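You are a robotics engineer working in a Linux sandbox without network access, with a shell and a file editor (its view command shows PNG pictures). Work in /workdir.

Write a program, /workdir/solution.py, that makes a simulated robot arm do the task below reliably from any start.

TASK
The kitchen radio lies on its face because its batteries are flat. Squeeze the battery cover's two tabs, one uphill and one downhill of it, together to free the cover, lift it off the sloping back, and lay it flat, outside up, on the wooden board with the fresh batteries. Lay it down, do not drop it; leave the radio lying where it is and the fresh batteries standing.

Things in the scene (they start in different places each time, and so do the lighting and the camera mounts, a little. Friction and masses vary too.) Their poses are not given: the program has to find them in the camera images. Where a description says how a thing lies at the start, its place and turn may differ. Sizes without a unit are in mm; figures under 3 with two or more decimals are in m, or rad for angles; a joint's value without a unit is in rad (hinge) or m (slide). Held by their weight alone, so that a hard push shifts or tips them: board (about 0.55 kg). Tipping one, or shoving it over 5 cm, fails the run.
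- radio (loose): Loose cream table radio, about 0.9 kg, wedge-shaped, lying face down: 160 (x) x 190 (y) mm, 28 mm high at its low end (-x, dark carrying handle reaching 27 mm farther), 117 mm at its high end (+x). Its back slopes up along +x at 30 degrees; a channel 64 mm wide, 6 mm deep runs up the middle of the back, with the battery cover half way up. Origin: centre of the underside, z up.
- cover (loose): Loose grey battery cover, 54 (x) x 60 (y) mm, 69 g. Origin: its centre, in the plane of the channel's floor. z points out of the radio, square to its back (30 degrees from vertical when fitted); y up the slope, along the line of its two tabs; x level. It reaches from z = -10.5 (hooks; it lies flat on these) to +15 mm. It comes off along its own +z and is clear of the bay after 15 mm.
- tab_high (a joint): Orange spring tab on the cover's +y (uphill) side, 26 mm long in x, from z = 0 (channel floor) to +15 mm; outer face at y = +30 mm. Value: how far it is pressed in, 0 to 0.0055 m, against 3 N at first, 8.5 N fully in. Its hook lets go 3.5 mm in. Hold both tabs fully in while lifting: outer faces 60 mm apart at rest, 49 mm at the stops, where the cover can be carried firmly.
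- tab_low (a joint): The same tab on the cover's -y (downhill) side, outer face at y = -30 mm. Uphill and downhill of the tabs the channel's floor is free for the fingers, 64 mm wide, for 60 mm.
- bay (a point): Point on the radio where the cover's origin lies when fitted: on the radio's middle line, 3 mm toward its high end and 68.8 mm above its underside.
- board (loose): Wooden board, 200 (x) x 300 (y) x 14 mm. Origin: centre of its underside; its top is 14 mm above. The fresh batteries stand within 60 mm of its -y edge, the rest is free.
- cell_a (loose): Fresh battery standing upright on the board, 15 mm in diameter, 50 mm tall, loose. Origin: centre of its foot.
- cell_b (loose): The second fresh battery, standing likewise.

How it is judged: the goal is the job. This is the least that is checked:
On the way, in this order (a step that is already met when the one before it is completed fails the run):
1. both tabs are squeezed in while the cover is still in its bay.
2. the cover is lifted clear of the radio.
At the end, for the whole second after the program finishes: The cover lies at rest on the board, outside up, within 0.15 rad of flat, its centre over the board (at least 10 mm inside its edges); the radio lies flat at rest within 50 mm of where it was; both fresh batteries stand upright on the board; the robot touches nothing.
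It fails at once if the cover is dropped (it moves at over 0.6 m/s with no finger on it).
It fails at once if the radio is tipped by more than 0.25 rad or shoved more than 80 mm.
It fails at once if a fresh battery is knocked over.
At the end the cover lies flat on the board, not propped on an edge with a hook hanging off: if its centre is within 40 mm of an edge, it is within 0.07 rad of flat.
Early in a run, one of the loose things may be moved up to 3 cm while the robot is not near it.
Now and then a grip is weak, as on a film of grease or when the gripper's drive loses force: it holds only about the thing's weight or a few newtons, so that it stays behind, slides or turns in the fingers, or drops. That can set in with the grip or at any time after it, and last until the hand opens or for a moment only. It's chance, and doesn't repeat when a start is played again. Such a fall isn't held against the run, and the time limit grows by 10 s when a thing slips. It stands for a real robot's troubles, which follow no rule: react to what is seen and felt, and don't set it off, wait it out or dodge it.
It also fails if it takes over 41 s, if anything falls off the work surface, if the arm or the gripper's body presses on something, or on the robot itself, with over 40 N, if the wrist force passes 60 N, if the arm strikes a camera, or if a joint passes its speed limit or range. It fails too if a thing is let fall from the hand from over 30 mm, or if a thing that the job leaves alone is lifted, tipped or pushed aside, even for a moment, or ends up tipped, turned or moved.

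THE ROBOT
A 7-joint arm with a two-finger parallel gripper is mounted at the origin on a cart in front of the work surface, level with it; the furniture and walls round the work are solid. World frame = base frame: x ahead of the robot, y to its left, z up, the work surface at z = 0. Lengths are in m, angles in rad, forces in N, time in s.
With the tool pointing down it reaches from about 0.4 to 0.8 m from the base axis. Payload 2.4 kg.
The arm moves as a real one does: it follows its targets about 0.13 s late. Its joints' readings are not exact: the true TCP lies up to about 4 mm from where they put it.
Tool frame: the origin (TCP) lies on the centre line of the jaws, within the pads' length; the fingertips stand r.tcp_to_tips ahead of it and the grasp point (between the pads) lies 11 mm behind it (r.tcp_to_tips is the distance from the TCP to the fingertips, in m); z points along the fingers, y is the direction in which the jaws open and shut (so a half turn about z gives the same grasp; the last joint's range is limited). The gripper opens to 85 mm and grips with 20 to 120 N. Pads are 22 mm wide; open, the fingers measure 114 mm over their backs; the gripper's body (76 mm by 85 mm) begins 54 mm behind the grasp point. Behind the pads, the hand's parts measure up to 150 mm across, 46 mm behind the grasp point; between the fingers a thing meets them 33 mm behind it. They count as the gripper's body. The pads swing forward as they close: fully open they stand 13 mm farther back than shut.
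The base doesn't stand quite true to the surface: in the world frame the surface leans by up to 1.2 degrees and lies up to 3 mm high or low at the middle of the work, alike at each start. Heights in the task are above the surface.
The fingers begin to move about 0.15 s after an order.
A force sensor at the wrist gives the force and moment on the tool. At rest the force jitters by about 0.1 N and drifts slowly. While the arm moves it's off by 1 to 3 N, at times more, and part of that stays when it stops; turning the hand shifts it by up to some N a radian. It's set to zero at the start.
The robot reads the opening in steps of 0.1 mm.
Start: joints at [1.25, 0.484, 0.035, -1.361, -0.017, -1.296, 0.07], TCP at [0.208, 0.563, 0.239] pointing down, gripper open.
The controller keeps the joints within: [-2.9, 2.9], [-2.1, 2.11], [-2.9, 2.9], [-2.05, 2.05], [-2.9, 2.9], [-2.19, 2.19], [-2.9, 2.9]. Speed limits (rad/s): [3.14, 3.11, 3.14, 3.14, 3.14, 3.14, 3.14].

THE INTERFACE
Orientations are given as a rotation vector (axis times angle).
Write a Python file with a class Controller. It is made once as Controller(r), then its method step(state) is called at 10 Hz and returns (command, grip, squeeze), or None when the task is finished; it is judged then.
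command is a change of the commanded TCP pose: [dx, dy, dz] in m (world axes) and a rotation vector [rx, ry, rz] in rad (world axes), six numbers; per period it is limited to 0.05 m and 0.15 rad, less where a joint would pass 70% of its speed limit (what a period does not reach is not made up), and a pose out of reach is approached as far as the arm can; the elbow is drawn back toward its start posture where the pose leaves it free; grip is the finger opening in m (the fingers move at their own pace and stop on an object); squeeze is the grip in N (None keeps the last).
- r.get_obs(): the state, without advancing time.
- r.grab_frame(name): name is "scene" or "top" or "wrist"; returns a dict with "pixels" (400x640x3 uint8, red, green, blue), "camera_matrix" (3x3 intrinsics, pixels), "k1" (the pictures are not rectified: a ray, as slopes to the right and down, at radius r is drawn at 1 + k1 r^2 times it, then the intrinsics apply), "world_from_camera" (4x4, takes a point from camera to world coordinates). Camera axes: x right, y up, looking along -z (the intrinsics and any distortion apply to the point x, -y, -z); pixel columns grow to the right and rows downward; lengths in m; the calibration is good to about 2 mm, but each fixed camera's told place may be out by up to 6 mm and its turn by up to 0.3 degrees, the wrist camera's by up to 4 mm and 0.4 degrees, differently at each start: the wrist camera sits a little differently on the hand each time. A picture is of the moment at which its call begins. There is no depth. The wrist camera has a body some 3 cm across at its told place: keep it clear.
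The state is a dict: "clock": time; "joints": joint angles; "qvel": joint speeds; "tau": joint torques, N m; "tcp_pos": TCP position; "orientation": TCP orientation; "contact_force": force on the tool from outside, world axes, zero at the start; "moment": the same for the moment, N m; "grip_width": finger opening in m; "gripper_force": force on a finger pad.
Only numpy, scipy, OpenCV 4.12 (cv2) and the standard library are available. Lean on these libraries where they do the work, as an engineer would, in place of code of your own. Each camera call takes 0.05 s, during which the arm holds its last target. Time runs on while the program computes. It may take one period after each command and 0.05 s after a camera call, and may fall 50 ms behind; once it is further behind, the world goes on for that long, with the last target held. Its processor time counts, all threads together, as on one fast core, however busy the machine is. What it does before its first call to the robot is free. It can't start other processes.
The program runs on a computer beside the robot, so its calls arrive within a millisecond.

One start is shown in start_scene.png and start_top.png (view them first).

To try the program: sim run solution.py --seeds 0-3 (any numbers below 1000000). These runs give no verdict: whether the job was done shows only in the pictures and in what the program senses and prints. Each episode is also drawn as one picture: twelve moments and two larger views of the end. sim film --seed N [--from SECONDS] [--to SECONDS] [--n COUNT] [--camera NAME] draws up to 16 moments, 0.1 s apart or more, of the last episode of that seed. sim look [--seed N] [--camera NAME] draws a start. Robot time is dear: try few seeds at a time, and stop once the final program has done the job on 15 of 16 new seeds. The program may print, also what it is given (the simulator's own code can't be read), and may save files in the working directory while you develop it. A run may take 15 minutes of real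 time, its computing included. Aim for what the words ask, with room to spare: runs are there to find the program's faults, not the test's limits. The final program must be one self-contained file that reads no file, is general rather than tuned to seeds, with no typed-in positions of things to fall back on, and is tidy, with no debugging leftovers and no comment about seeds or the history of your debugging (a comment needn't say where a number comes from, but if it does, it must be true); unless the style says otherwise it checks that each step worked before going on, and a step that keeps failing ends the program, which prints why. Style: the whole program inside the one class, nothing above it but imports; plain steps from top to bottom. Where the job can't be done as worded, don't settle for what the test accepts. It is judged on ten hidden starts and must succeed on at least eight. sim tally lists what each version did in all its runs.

View /workdir/start_scene.png

View /workdir/start_top.png

```bash
cd /workdir; ls -la; sim --help; sim run --help; sim look --help; sim film --help; nproc; python3 -c "import cv2, scipy; print(cv2.__version__, scipy.__version__)"
```

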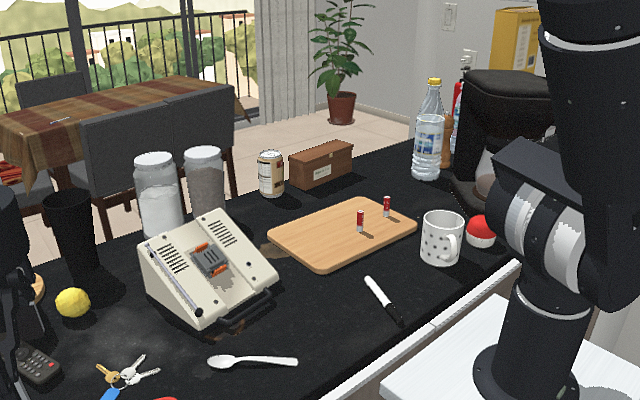

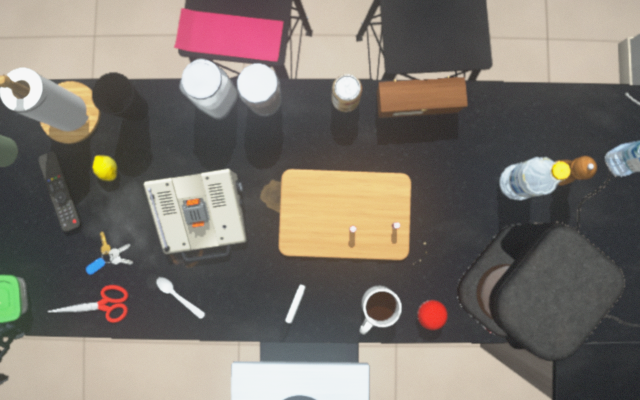

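```text
total 860
drwxr-xr-x  3 agent agent   4096 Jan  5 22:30 .
drwxr-xr-x 23 root  root    4096 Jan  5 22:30 ..
drwxr-xr-x  2 agent agent   4096 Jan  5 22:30 pics
-rw-r--r--  1 agent agent 491564 Jan  1  1970 start_scene.png
-rw-r--r--  1 agent agent 370775 Jan  1  1970 start_top.png
usage: sim [-h] {run,look,film,tally} ...

positional arguments:
  {run,look,film,tally}

options:
  -h, --help            show this help message and exit
usage: sim run [-h] [--seeds SEEDS] [--film] program

positional arguments:
  program

options:
  -h, --help     show this help message and exit
  --seeds SEEDS
  --film
usage: sim look [-h] [--seed SEED] [--camera CAMERA]

options:
  -h, --help       show this help message and exit
  --seed SEED
  --camera CAMERA
usage: sim film [-h] [--seed SEED] [--from START] [--to STOP] [--n N]
                [--camera CAMERA]

options:
  -h, --help       show this help message and exit
  --seed SEED
  --from START
  --to STOP
  --n N
  --camera CAMERA
4
4.12.0 1.16.1
```

```bash
cd /workdir; for s in 1 2 3 4 5 6 7 8; do sim look --seed $s --camera top; done; sim look --seed 1; ls pics
```

```text
picture: /workdir/pics/look_1.png
picture: /workdir/pics/look_2.png
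picture: /workdir/pics/look_3.png
picture: /workdir/pics/look_4.png
picture: /workdir/pics/look_5.png
picture: /workdir/pics/look_6.png
picture: /workdir/pics/look_7.png
picture: /workdir/pics/look_8.png
picture: /workdir/pics/look_9.png
look_1.png
look_2.png
look_3.png
look_4.png
look_5.png
look_6.png
look_7.png
look_8.png
look_9.png
```

```bash
cd /workdir; python3 -c "
import cv2,numpy as np
I=[cv2.imread(f'pics/look_{i}.png') for i in range(1,10)]
print([i.shape for i in I])
cv2.imwrite('m.png',np.vstack([np.hstack(I[i:i+2]) for i in (0,2,4,6)]))"
```

View /workdir/m.png

View /workdir/pics/look_9.png

```text
[(400, 640, 3), (400, 640, 3), (400, 640, 3), (400, 640, 3), (400, 640, 3), (400, 640, 3), (400, 640, 3), (400, 640, 3), (400, 640, 3)]
```

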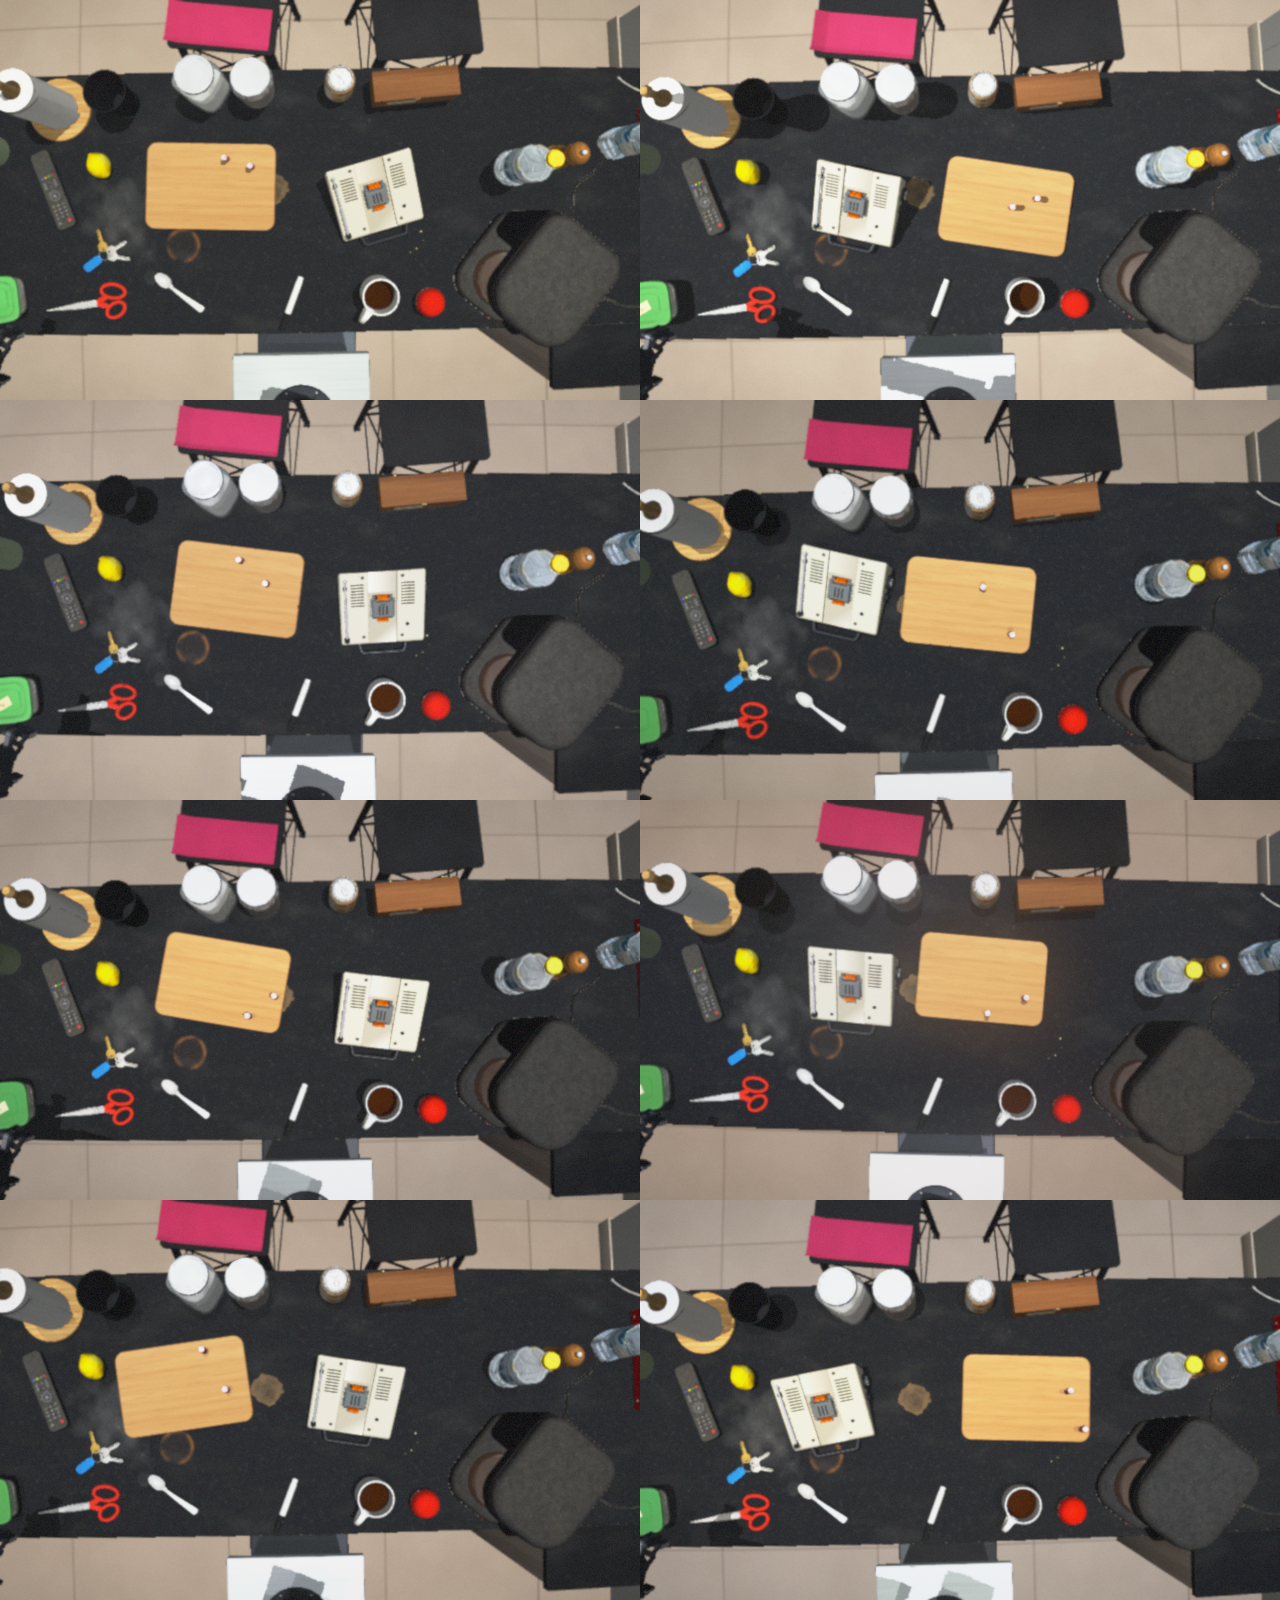

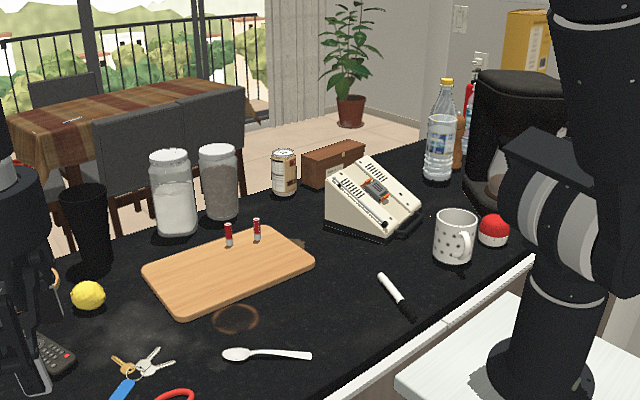

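```bash
cd /workdir; mkdir -p d; cat > probe.py <<'E'
import numpy as np, cv2, pickle, time
from scipy.spatial.transform import Rotation as R
class Controller:
    def __init__(s,r): s.r=r
    def step(s,st):
        np.set_printoptions(precision=4,suppress=True)
        print(st, s.r.tcp_to_tips, R.from_rotvec(st['orientation']).as_matrix())
        F={}
        for n in ('scene','top','wrist'):
            f=s.r.grab_frame(n); F[n]=f; print(n,{k:v for k,v in f.items() if k!='pixels'})
            cv2.imwrite(f'd/p_{n}.png',f['pixels'][...,::-1])
        pickle.dump(F,open('d/p.pkl','wb'))
        return None
E
sim run probe.py --seeds 1
```

View /workdir/d/p_wrist.png

```text
seed 1: ran (1.45 s)
  peaks (forces smoothed over 0.04 s; joint_speed as a share of its limit): {'wrist_N': 0.03, 'joint_speed': 0.0}
  printed:
    {'clock': 0.0, 'joints': array([ 1.2497,  0.4855,  0.0354, -1.3619, -0.017 , -1.2965,  0.0701]), 'qvel': array([-0.0034, -0.0001,  0.0043,  0.0035,  0.0024,  0.0029,  0.0017]), 'tau': array([  0.1767, -35.3755,  -1.4485,  14.2027,  -0.5819,  -0.0198,
             0.0324]), 'tcp_pos': array([0.2083, 0.5623, 0.2383]), 'orientation': array([ 2.5775,  1.7941, -0.0026]), 'contact_force': array([0., 0., 0.]), 'moment': array([ 0.0053, -0.0121,  0.0036]), 'gripper_force': 0.0, 'grip_width': 0.08541} 0.008 [[ 0.3473  0.9378 -0.0007]
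     [ 0.9378 -0.3473 -0.0019]
     [-0.002   0.     -1.    ]]
    scene {'camera_matrix': array([[471.8759,   0.    , 315.4186],
           [  0.    , 471.8759, 204.4201],
           [  0.    ,   0.    ,   1.    ]]), 'k1': -0.13175700155018333, 'world_from_camera': array([[-0.6395,  0.3319, -0.6934, -0.1611],
           [-0.7687, -0.2916,  0.5693,  0.5604],
           [-0.0132,  0.8971,  0.4416,  0.5215],
           [ 0.    ,  0.    ,  0.    ,  1.    ]])}
    top {'camera_matrix': array([[592.8218,   0.    , 320.7276],
           [  0.    , 592.8218, 194.5348],
           [  0.    ,   0.    ,   1.    ]]), 'k1': -0.10038565604796335, 'world_from_camera': array([[-0.0193,  0.9993, -0.0324,  0.4729],
           [-0.9998, -0.0193,  0.0016, -0.045 ],
           [ 0.001 ,  0.0325,  0.9995,  1.3809],
           [ 0.    ,  0.    ,  0.    ,  1.    ]])}
    wrist {'camera_matrix': array([[443.2714,   0.    , 326.0923],
           [  0.    , 443.2714, 203.8315],
           [  0.    ,   0.    ,   1.    ]]), 'k1': 0.0021783253899890906, 'world_from_camera': array([[ 0.9378,  0.3349,  0.0909,  0.2281],
           [-0.3471,  0.9055,  0.2442,  0.6241],
           [-0.0006, -0.2606,  0.9655,  0.3738],
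           [ 0.    ,  0.    ,  0.    ,  1.    ]])}
1 run
```

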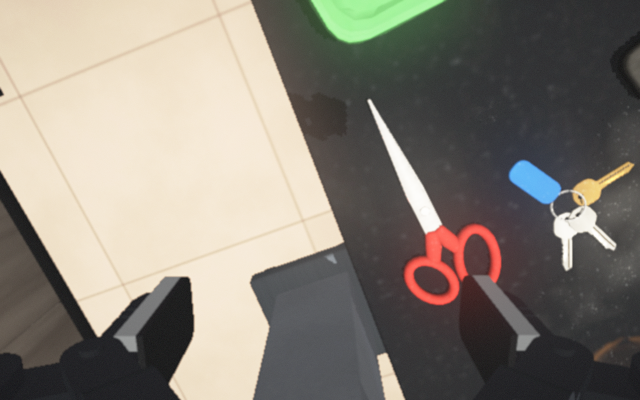

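```bash
cd /workdir; python3 -c "
import cv2,numpy as np
a=cv2.imread('d/p_top.png');b=cv2.imread('d/p_scene.png')
A=cv2.resize(a[130:260,130:440],None,fx=4,fy=4,interpolation=cv2.INTER_CUBIC)
B=cv2.resize(b[140:330,130:440],None,fx=4,fy=4,interpolation=cv2.INTER_CUBIC)
cv2.imwrite('m.png',np.vstack([A,B]))
h=cv2.cvtColor(a,cv2.COLOR_BGR2HSV)
print(h[175:215,376].tolist()); print(h[200,150:270:20].tolist()); print(h[205,400])
"
```

View /workdir/m.png

```text
[[25, 33, 225], [24, 34, 225], [24, 33, 227], [24, 36, 224], [25, 41, 220], [22, 43, 215], [17, 63, 209], [11, 137, 201], [15, 243, 211], [15, 244, 222], [15, 244, 230], [15, 244, 238], [12, 211, 228], [8, 118, 158], [11, 17, 117], [45, 4, 125], [70, 5, 140], [60, 4, 133], [72, 11, 117], [96, 13, 100], [90, 5, 97], [75, 10, 105], [90, 5, 105], [83, 9, 114], [80, 6, 120], [72, 10, 123], [78, 10, 123], [60, 4, 118], [30, 2, 121], [21, 14, 124], [9, 102, 135], [12, 217, 174], [13, 243, 208], [14, 244, 226], [13, 224, 227], [10, 127, 203], [20, 56, 210], [23, 41, 214], [24, 41, 216], [24, 40, 217]]
[[18, 127, 230], [18, 126, 228], [18, 127, 230], [17, 129, 227], [17, 134, 225], [18, 131, 227]]
[ 25  24 235]
```

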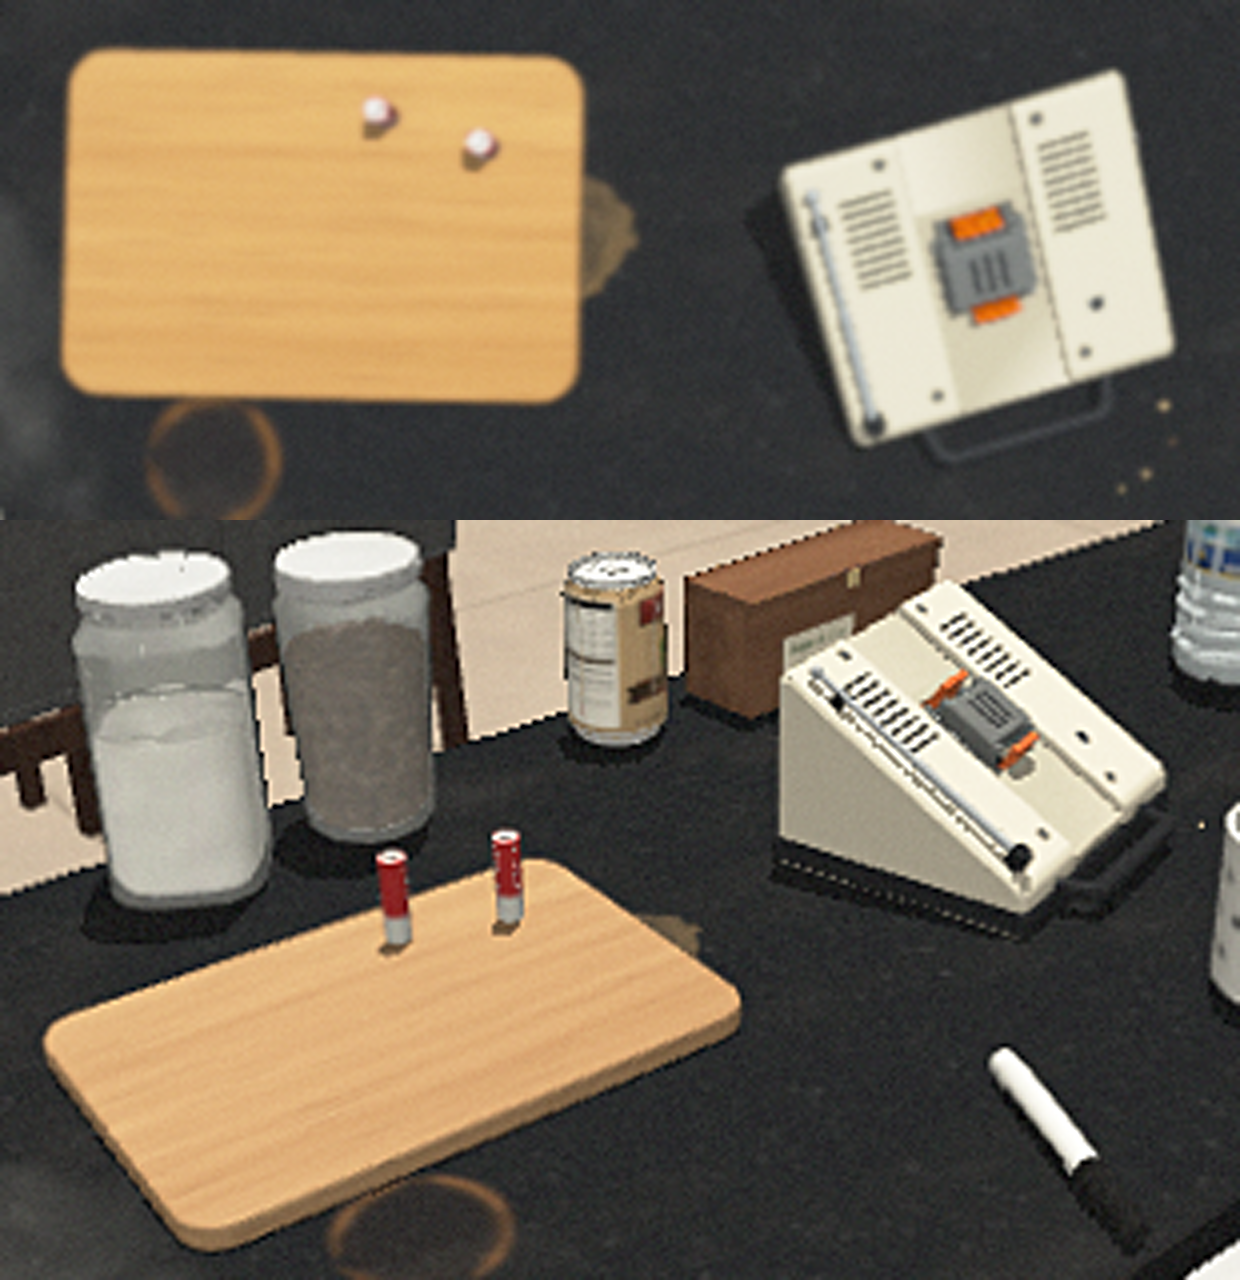

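```bash
cd /workdir; cat > probe.py <<'E'
import numpy as np, cv2, pickle, time
from scipy.spatial.transform import Rotation as R
class Controller:
    def __init__(s,r):
        s.r=r; s.g=s.run(); s.grip=0.085; s.sq=30; s.log=[]; s.F=[]
    def step(s,st):
        s.st=st; s.log.append(st)
        c=next(s.g,None)
        if c is None:
            pickle.dump((s.F,s.log),open('d/probe2.pkl','wb')); return None
        return c,s.grip,s.sq
    def grab(s,n,tag):
        f=s.r.grab_frame(n); s.F.append((tag,n,f,s.st)); return f
    def onplane(s,f,px,p,n):
        xy=cv2.undistortPoints(np.float64(px).reshape(-1,1,2),f['camera_matrix'],np.array([f['k1'],0,0,0])).reshape(-1,2)
        T=f['world_from_camera']; d=np.c_[xy[:,0],-xy[:,1],-np.ones(len(xy))]@T[:3,:3].T
        return T[:3,3]+d*(((p-T[:3,3])@n)/(d@n))[:,None]
    def wait(s,n):
        for _ in range(n): yield np.zeros(6)
    def move(s,p,rot,v=0.25):
        d=np.r_[p-s.st['tcp_pos'],(rot*R.from_rotvec(s.st['orientation']).inv()).as_rotvec()]
        n=int(max(4,np.linalg.norm(d[:3])/v*10,np.linalg.norm(d[3:])/0.07))
        for k in np.diff(0.5-0.5*np.cos(np.linspace(0,np.pi,n+1))): yield d*k
        yield from s.wait(4)
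        print('t',round(s.st['clock'],2),'err',(p-s.st['tcp_pos'])*1e3,(rot*R.from_rotvec(s.st['orientation']).inv()).as_rotvec(),'F',s.st['contact_force'],'q',s.st['joints'])
    def run(s):
        np.set_printoptions(precision=3,suppress=True,linewidth=200)
        Z=np.array([0,0,1.])
        f=s.grab('top','start'); s.grab('wrist','start')
        h=cv2.cvtColor(f['pixels'],cv2.COLOR_RGB2HSV)
        cream=cv2.inRange(h,(0,0,140),(180,80,255)); org=cv2.inRange(h,(6,190,130),(19,255,255))
        for c in cv2.findContours(cream,cv2.RETR_EXTERNAL,cv2.CHAIN_APPROX_NONE)[0]:
            if not 4000<cv2.contourArea(c)<9000: continue
            m=cv2.drawContours(np.zeros_like(org),[c],-1,255,-1)&org
            n,l,stt,cen=cv2.connectedComponentsWithStats(m)
            if n==3: break
        t=s.onplane(f,cen[1:],Z*0.081,Z); t=t[np.argsort(t[:,0])]
        yaw=np.arctan2(*(t[1]-t[0])[1::-1]); mid=t.mean(0)
        for _ in range(3):
            C=R.from_euler('ZX',[yaw-np.pi/2,np.pi/6]); N=C.apply(Z)
            P=s.onplane(f,c,mid-N*0.008,N); rect=cv2.minAreaRect(np.float32(P[:,:2]*1000))
            yaw+=(np.radians(rect[2])-yaw+np.pi/4)%(np.pi/2)-np.pi/4
            print(rect,yaw)
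        o=mid-N*0.014; G=C*R.from_euler('y',np.pi); print(o)
        yield from s.move(np.array([0.42,0.3,0.3]),G,0.3)
        yield from s.move(o+N*0.15,G); s.grab('wrist','150'); s.grab('top','150'); s.grab('scene','150')
        yield from s.move(o+N*0.09,G); s.grab('wrist','90')
        yield from s.move(o+N*0.04,G); s.grab('wrist','40'); s.grab('scene','40')
        for w in (0.072,0.06,0.049,0.02,0.0):
            s.grip=w; yield from s.wait(8); s.grab('wrist',f'w{w}'); print([l['grip_width'] for l in s.log[-9:]])
E
sim run probe.py --seeds 1; python3 -c "
import cv2,numpy as np,pickle
F,l=pickle.load(open('d/probe2.pkl','rb'))
I=[f[2]['pixels'][...,::-1] for f in F[1:]]
cv2.imwrite('m.png',np.vstack([np.hstack(I[i:i+3]) for i in (0,3,6,9)]))"
```

View /workdir/m.png

```text
seed 1: ran (11.35 s)
  peaks (forces smoothed over 0.04 s; joint_speed as a share of its limit): {'wrist_N': 1.94, 'joint_speed': 0.7}
  printed:
    ((510.7706298828125, -168.5928955078125), (159.25254821777344, 189.803466796875), 15.25113582611084) 0.2661825348344995
    ((510.900146484375, -168.8289794921875), (159.5231170654297, 190.5155487060547), 15.253035545349121) 0.26621569119007105
    ((510.90020751953125, -168.82904052734375), (159.52328491210938, 190.51593017578125), 15.253036499023438) 0.26621570783482784
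    [ 0.516 -0.167  0.069]
    t 1.6 err [ 0.254 -1.251 -1.416] [-0.002 -0.    -0.002] F [-0.05   0.349  0.02 ] q [ 1.095  0.029 -0.25  -1.941 -0.394 -0.761 -0.761]
    t 3.9 err [  6.056 -99.626  -9.611] [ 0.009 -0.042 -0.001] F [-0.294  0.617 -0.126] q [ 0.57   0.195 -0.905 -2.002  0.654 -0.701 -2.572]
    t 4.85 err [  8.102 -20.258  -7.299] [-0.007 -0.019  0.003] F [0.393 0.419 0.346] q [-0.198  0.258 -0.335 -2.006  0.76  -0.659 -2.896]
    t 5.7 err [-2.636 -0.929 -2.161] [ 0.001 -0.003 -0.003] F [-0.152  0.293 -0.075] q [-0.588  0.318  0.122 -2.047  0.702 -0.486 -2.899]
    [0.08497199999999999, 0.08497199999999999, 0.079424, 0.071978, 0.071978, 0.071978, 0.071978, 0.071978, 0.071978]
    [0.071978, 0.071978, 0.066284, 0.060006, 0.060006, 0.060006, 0.060006, 0.060006, 0.060006]
    [0.060006, 0.060006, 0.054166, 0.049056, 0.049056, 0.049056, 0.049056, 0.049056, 0.049056]
    [0.049056, 0.049056, 0.04307, 0.028177999999999998, 0.020002, 0.020002, 0.020002, 0.020002, 0.020002]
    [0.020002, 0.020002, 0.014016, 0.000584, 0.0, 0.0, 0.0, 0.0, 0.0]
seed 1 drawn, picture: /workdir/pics/film_2_1.png
1 run
```

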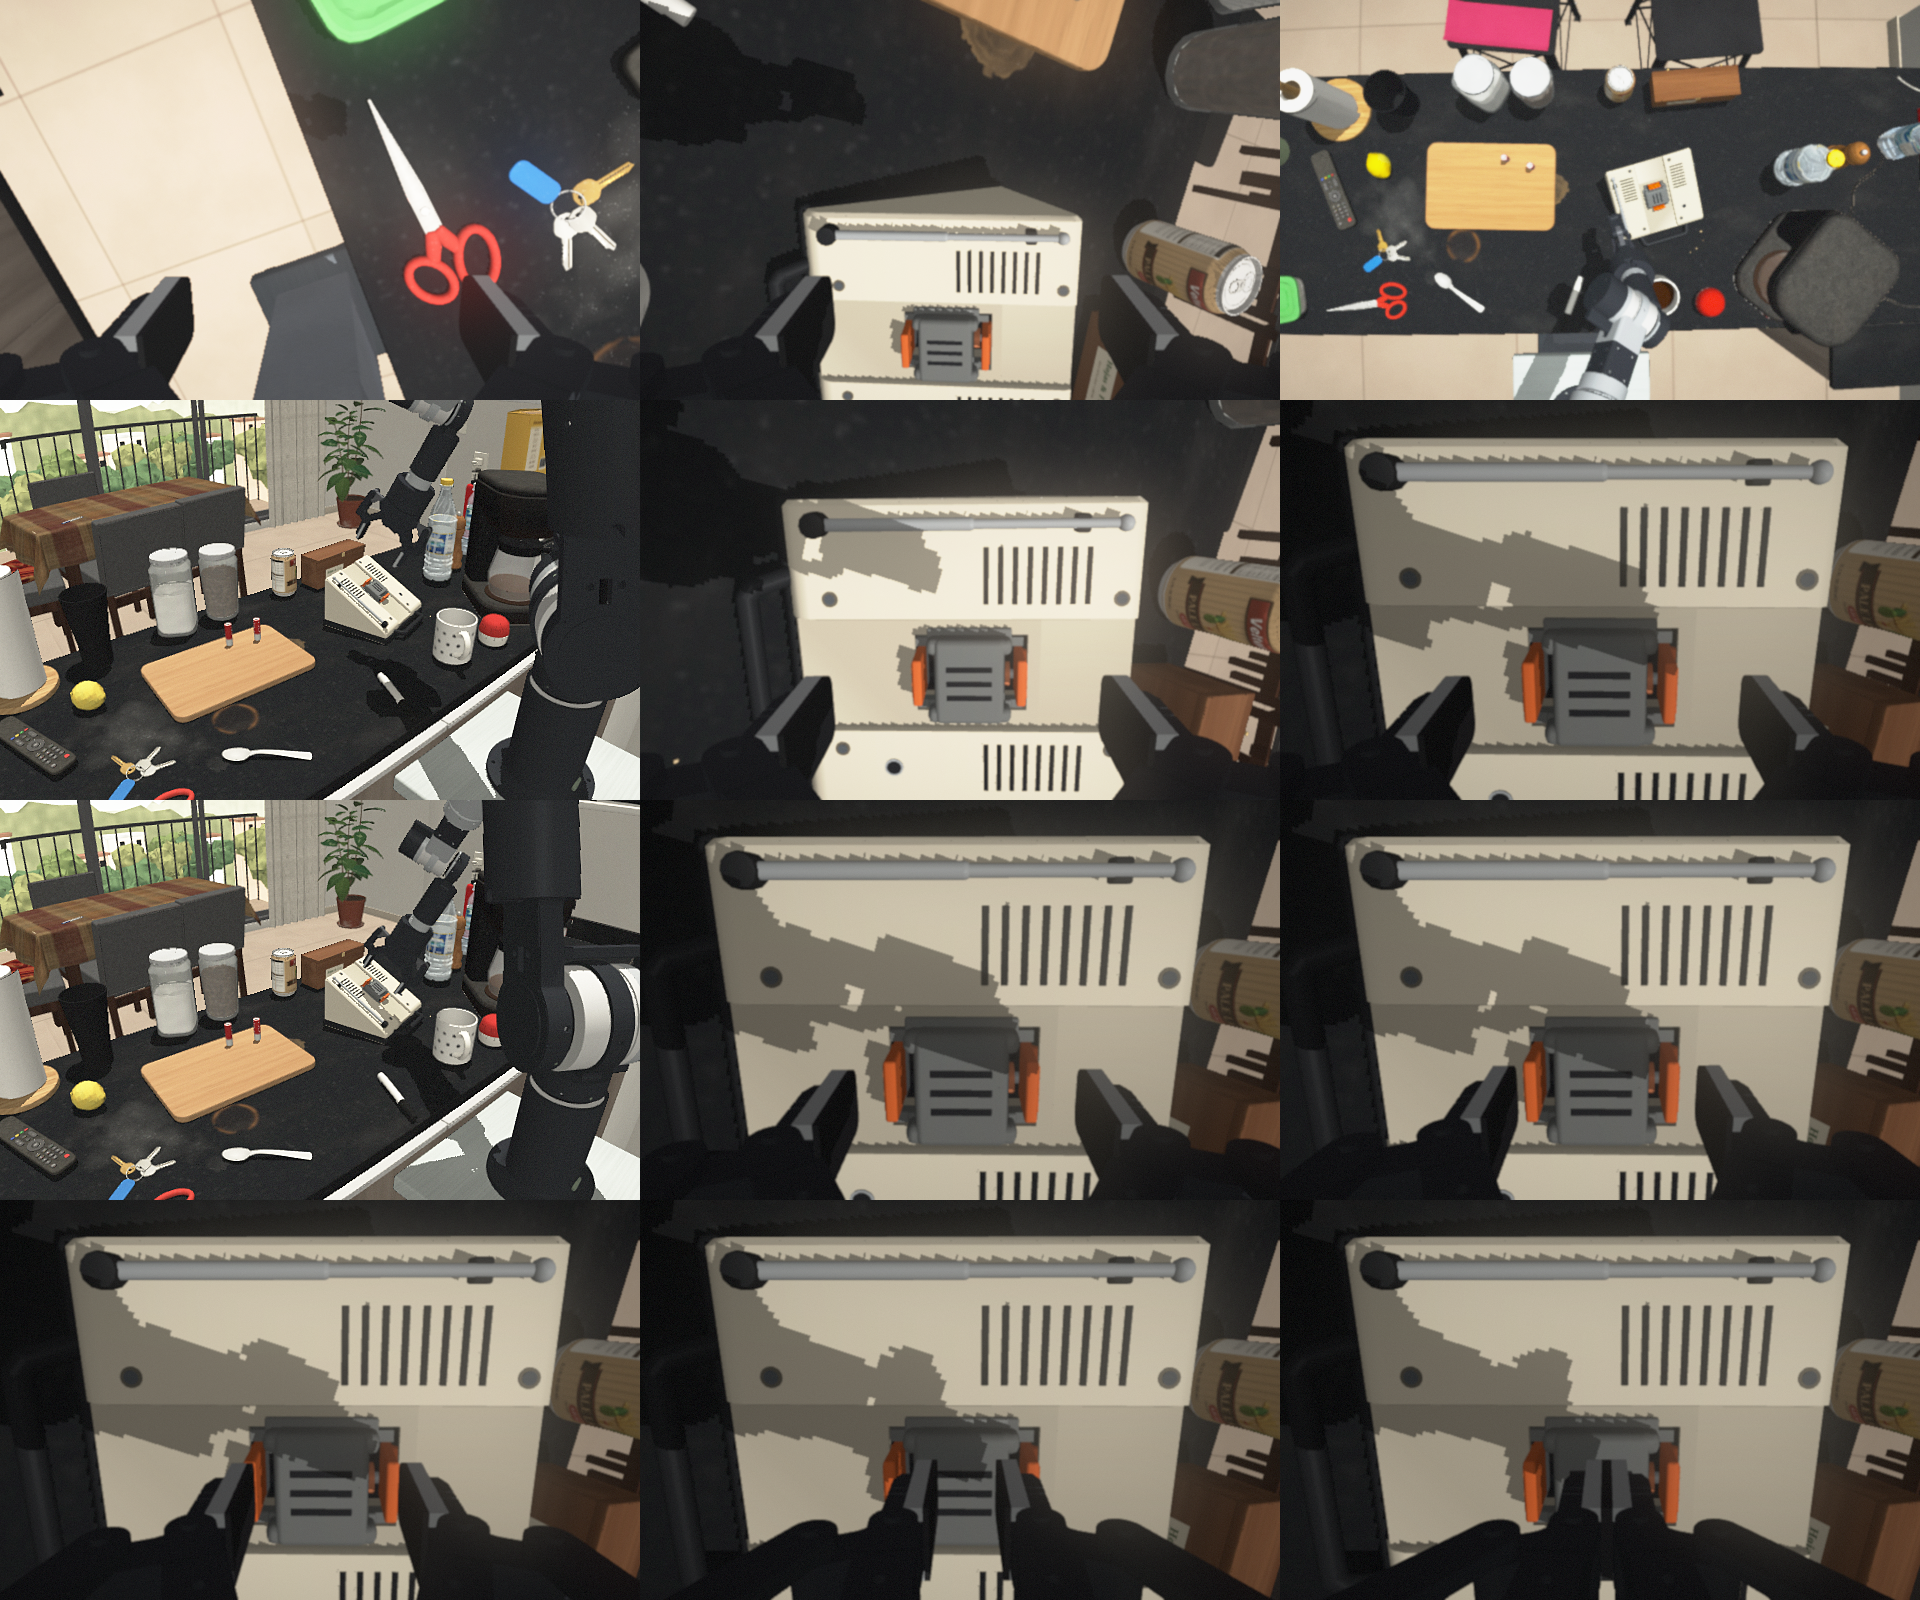

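```bash
cd /workdir; cat > kin.py <<'E'
import numpy as np,pickle,itertools
from scipy.spatial.transform import Rotation as R
from scipy.optimize import least_squares
np.set_printoptions(precision=4,suppress=True,linewidth=200)
F,L=pickle.load(open('d/probe2.pkl','rb')); L=L[:60]
Q=np.array([l['joints'] for l in L]);P=np.array([l['tcp_pos'] for l in L]);O=R.from_rotvec([l['orientation'] for l in L])
best=[]
for sg in itertools.product([1,-1],repeat=7):
    r=R.identity(len(Q))
    for i,a in enumerate('zyzyzyz'): r=r*R.from_euler(a,sg[i]*Q[:,i])
    e=r.inv()*O; best.append(((e*e.mean().inv()).magnitude().max(),sg,e.mean().as_rotvec()))
best.sort(key=lambda b:b[0]); print(best[:3])
sg=best[0][1]
for _,sg,_ in best[:2]:
  r=R.identity(len(Q)); M=[]
  for i,a in enumerate('zyzyzyz'): r=r*R.from_euler(a,sg[i]*Q[:,i]); M.append(r.as_matrix())
  for cols in ([(0,2),(2,2),(4,2),(6,2)],[(0,2),(2,2),(4,2),(6,2),(0,0),(1,0),(2,0),(3,0),(4,0),(5,0),(0,1),(2,1),(4,1)]):
    A=np.stack([M[i][:,:,j].ravel() for i,j in cols],1); x=np.linalg.lstsq(A,P.ravel(),rcond=None)[0]; print(sg,x,np.abs(A@x-P.ravel()).max())
print(np.c_[Q,P][::2])
E
python3 kin.py
```

View /workdir/pics/film_2_1.png

```text
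[(np.float64(1.5082408245912557e-15), (1, 1, 1, -1, 1, -1, 1), array([-0.   ,  0.   ,  3.141])), (np.float64(0.661708016362723), (1, 1, 1, 1, -1, -1, -1), array([-2.5059,  0.1489, -0.1891])), (np.float64(0.899393923000472), (1, -1, 1, 1, 1, 1, 1), array([-0.0222, -1.3651,  2.8288]))]
(1, 1, 1, -1, 1, -1, 1) [0.2581 0.3892 0.4044 0.2442] 0.10159346680225807
(1, 1, 1, -1, 1, -1, 1) [ 0.2676  0.4399  0.4066  0.3063  0.     -0.     -0.     -0.      0.     -0.      0.0764 -0.0644 -0.0463] 9.992007221626409e-16
(1, 1, 1, 1, -1, -1, -1) [-0.216   0.385  -0.3814 -0.037 ] 0.3915545590768565
(1, 1, 1, 1, -1, -1, -1) [ 0.2469  0.0864  0.674  -0.1512 -0.0404  0.057   1.0613  0.3583 -0.1389  0.0554  0.0985 -0.0991 -0.0386] 0.011522951504982282
[[ 1.2497  0.4855  0.0354 -1.3619 -0.017  -1.2965  0.0701  0.2083  0.5623  0.2383]
 [ 1.2495  0.4773  0.0325 -1.3738 -0.0252 -1.2895  0.0525  0.2113  0.5585  0.2391]
 [ 1.2414  0.4114  0.0001 -1.4633 -0.0816 -1.2409 -0.0479  0.24    0.5237  0.2474]
 [ 1.2203  0.2923 -0.0614 -1.62   -0.1843 -1.1346 -0.2277  0.292   0.4606  0.2632]
 [ 1.18    0.1615 -0.139  -1.7847 -0.2972 -0.9848 -0.4434  0.3506  0.3878  0.281 ]
 [ 1.1273  0.0667 -0.2105 -1.8975 -0.3706 -0.8419 -0.6422  0.3968  0.3286  0.2946]
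 [ 1.0971  0.0304 -0.2474 -1.939  -0.3921 -0.7708 -0.7456  0.4175  0.3017  0.3006]
 [ 1.0946  0.0289 -0.2497 -1.9414 -0.3942 -0.7611 -0.7599  0.4197  0.3011  0.3013]
 [ 1.0945  0.0289 -0.2503 -1.9421 -0.3944 -0.7598 -0.7616  0.4198  0.3008  0.3011]
 [ 1.0892  0.0178 -0.2641 -1.9607 -0.393  -0.748  -0.7809  0.4209  0.2891  0.2979]
 [ 1.0836 -0.0202 -0.3195 -2.0108 -0.3803 -0.7158 -0.8427  0.4227  0.2533  0.291 ]
 [ 1.2654 -0.0426 -0.5719 -2.0464 -0.3694 -0.6795 -0.9068  0.4238  0.2054  0.2812]
 [ 1.6573 -0.0297 -1.0041 -2.0473 -0.3349 -0.6517 -0.9688  0.4271  0.1654  0.2706]
 [ 1.814   0.0887 -1.3184 -2.0473 -0.0401 -0.602  -1.2941  0.4281  0.1179  0.2517]
 [ 1.5963  0.159  -1.3377 -2.0473  0.2575 -0.5895 -1.7213  0.4303  0.0601  0.2392]
 [ 1.1883  0.1468 -1.172  -2.0459  0.4156 -0.6062 -2.0741  0.4317 -0.0039  0.2242]
 [ 0.8032  0.152  -0.9901 -2.0291  0.5425 -0.6493 -2.3589  0.434  -0.0521  0.2154]
 [ 0.6097  0.1845 -0.922  -2.0102  0.6307 -0.6876 -2.5287  0.4351 -0.083   0.2093]
 [ 0.5698  0.1936 -0.9077 -2.0041  0.6521 -0.6989 -2.5695  0.436  -0.0884  0.208 ]
 [ 0.5697  0.1947 -0.905  -2.0019  0.654  -0.7006 -2.5725  0.4373 -0.0867  0.2084]
 [ 0.4741  0.2242 -0.8618 -1.9929  0.7228 -0.712  -2.6805  0.4431 -0.0961  0.2015]
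 [ 0.0829  0.288  -0.5977 -1.982   0.8096 -0.702  -2.8747  0.4579 -0.1395  0.1651]
 [-0.1852  0.2603 -0.3419 -2.0041  0.7655 -0.6632 -2.8951  0.4653 -0.1545  0.154 ]
 [-0.1976  0.2575 -0.3347 -2.0061  0.7603 -0.6591 -2.8963  0.4642 -0.1582  0.1541]
 [-0.2718  0.2559 -0.2482 -2.0183  0.7469 -0.6288 -2.8964  0.4692 -0.1596  0.1476]
 [-0.5136  0.2898  0.0385 -2.0454  0.7141 -0.5271 -2.8985  0.491  -0.1641  0.1187]
 [-0.586   0.3178  0.1198 -2.0467  0.7031 -0.4894 -2.899   0.4987 -0.1701  0.1057]
 [-0.5883  0.3178  0.1221 -2.0471  0.7021 -0.4864 -2.899   0.499  -0.171   0.1057]
 [-0.5906  0.3178  0.124  -2.0472  0.7018 -0.486  -2.899   0.499  -0.1713  0.1056]
 [-0.5916  0.3184  0.1243 -2.0473  0.7018 -0.486  -2.899   0.4988 -0.1716  0.1053]]
```

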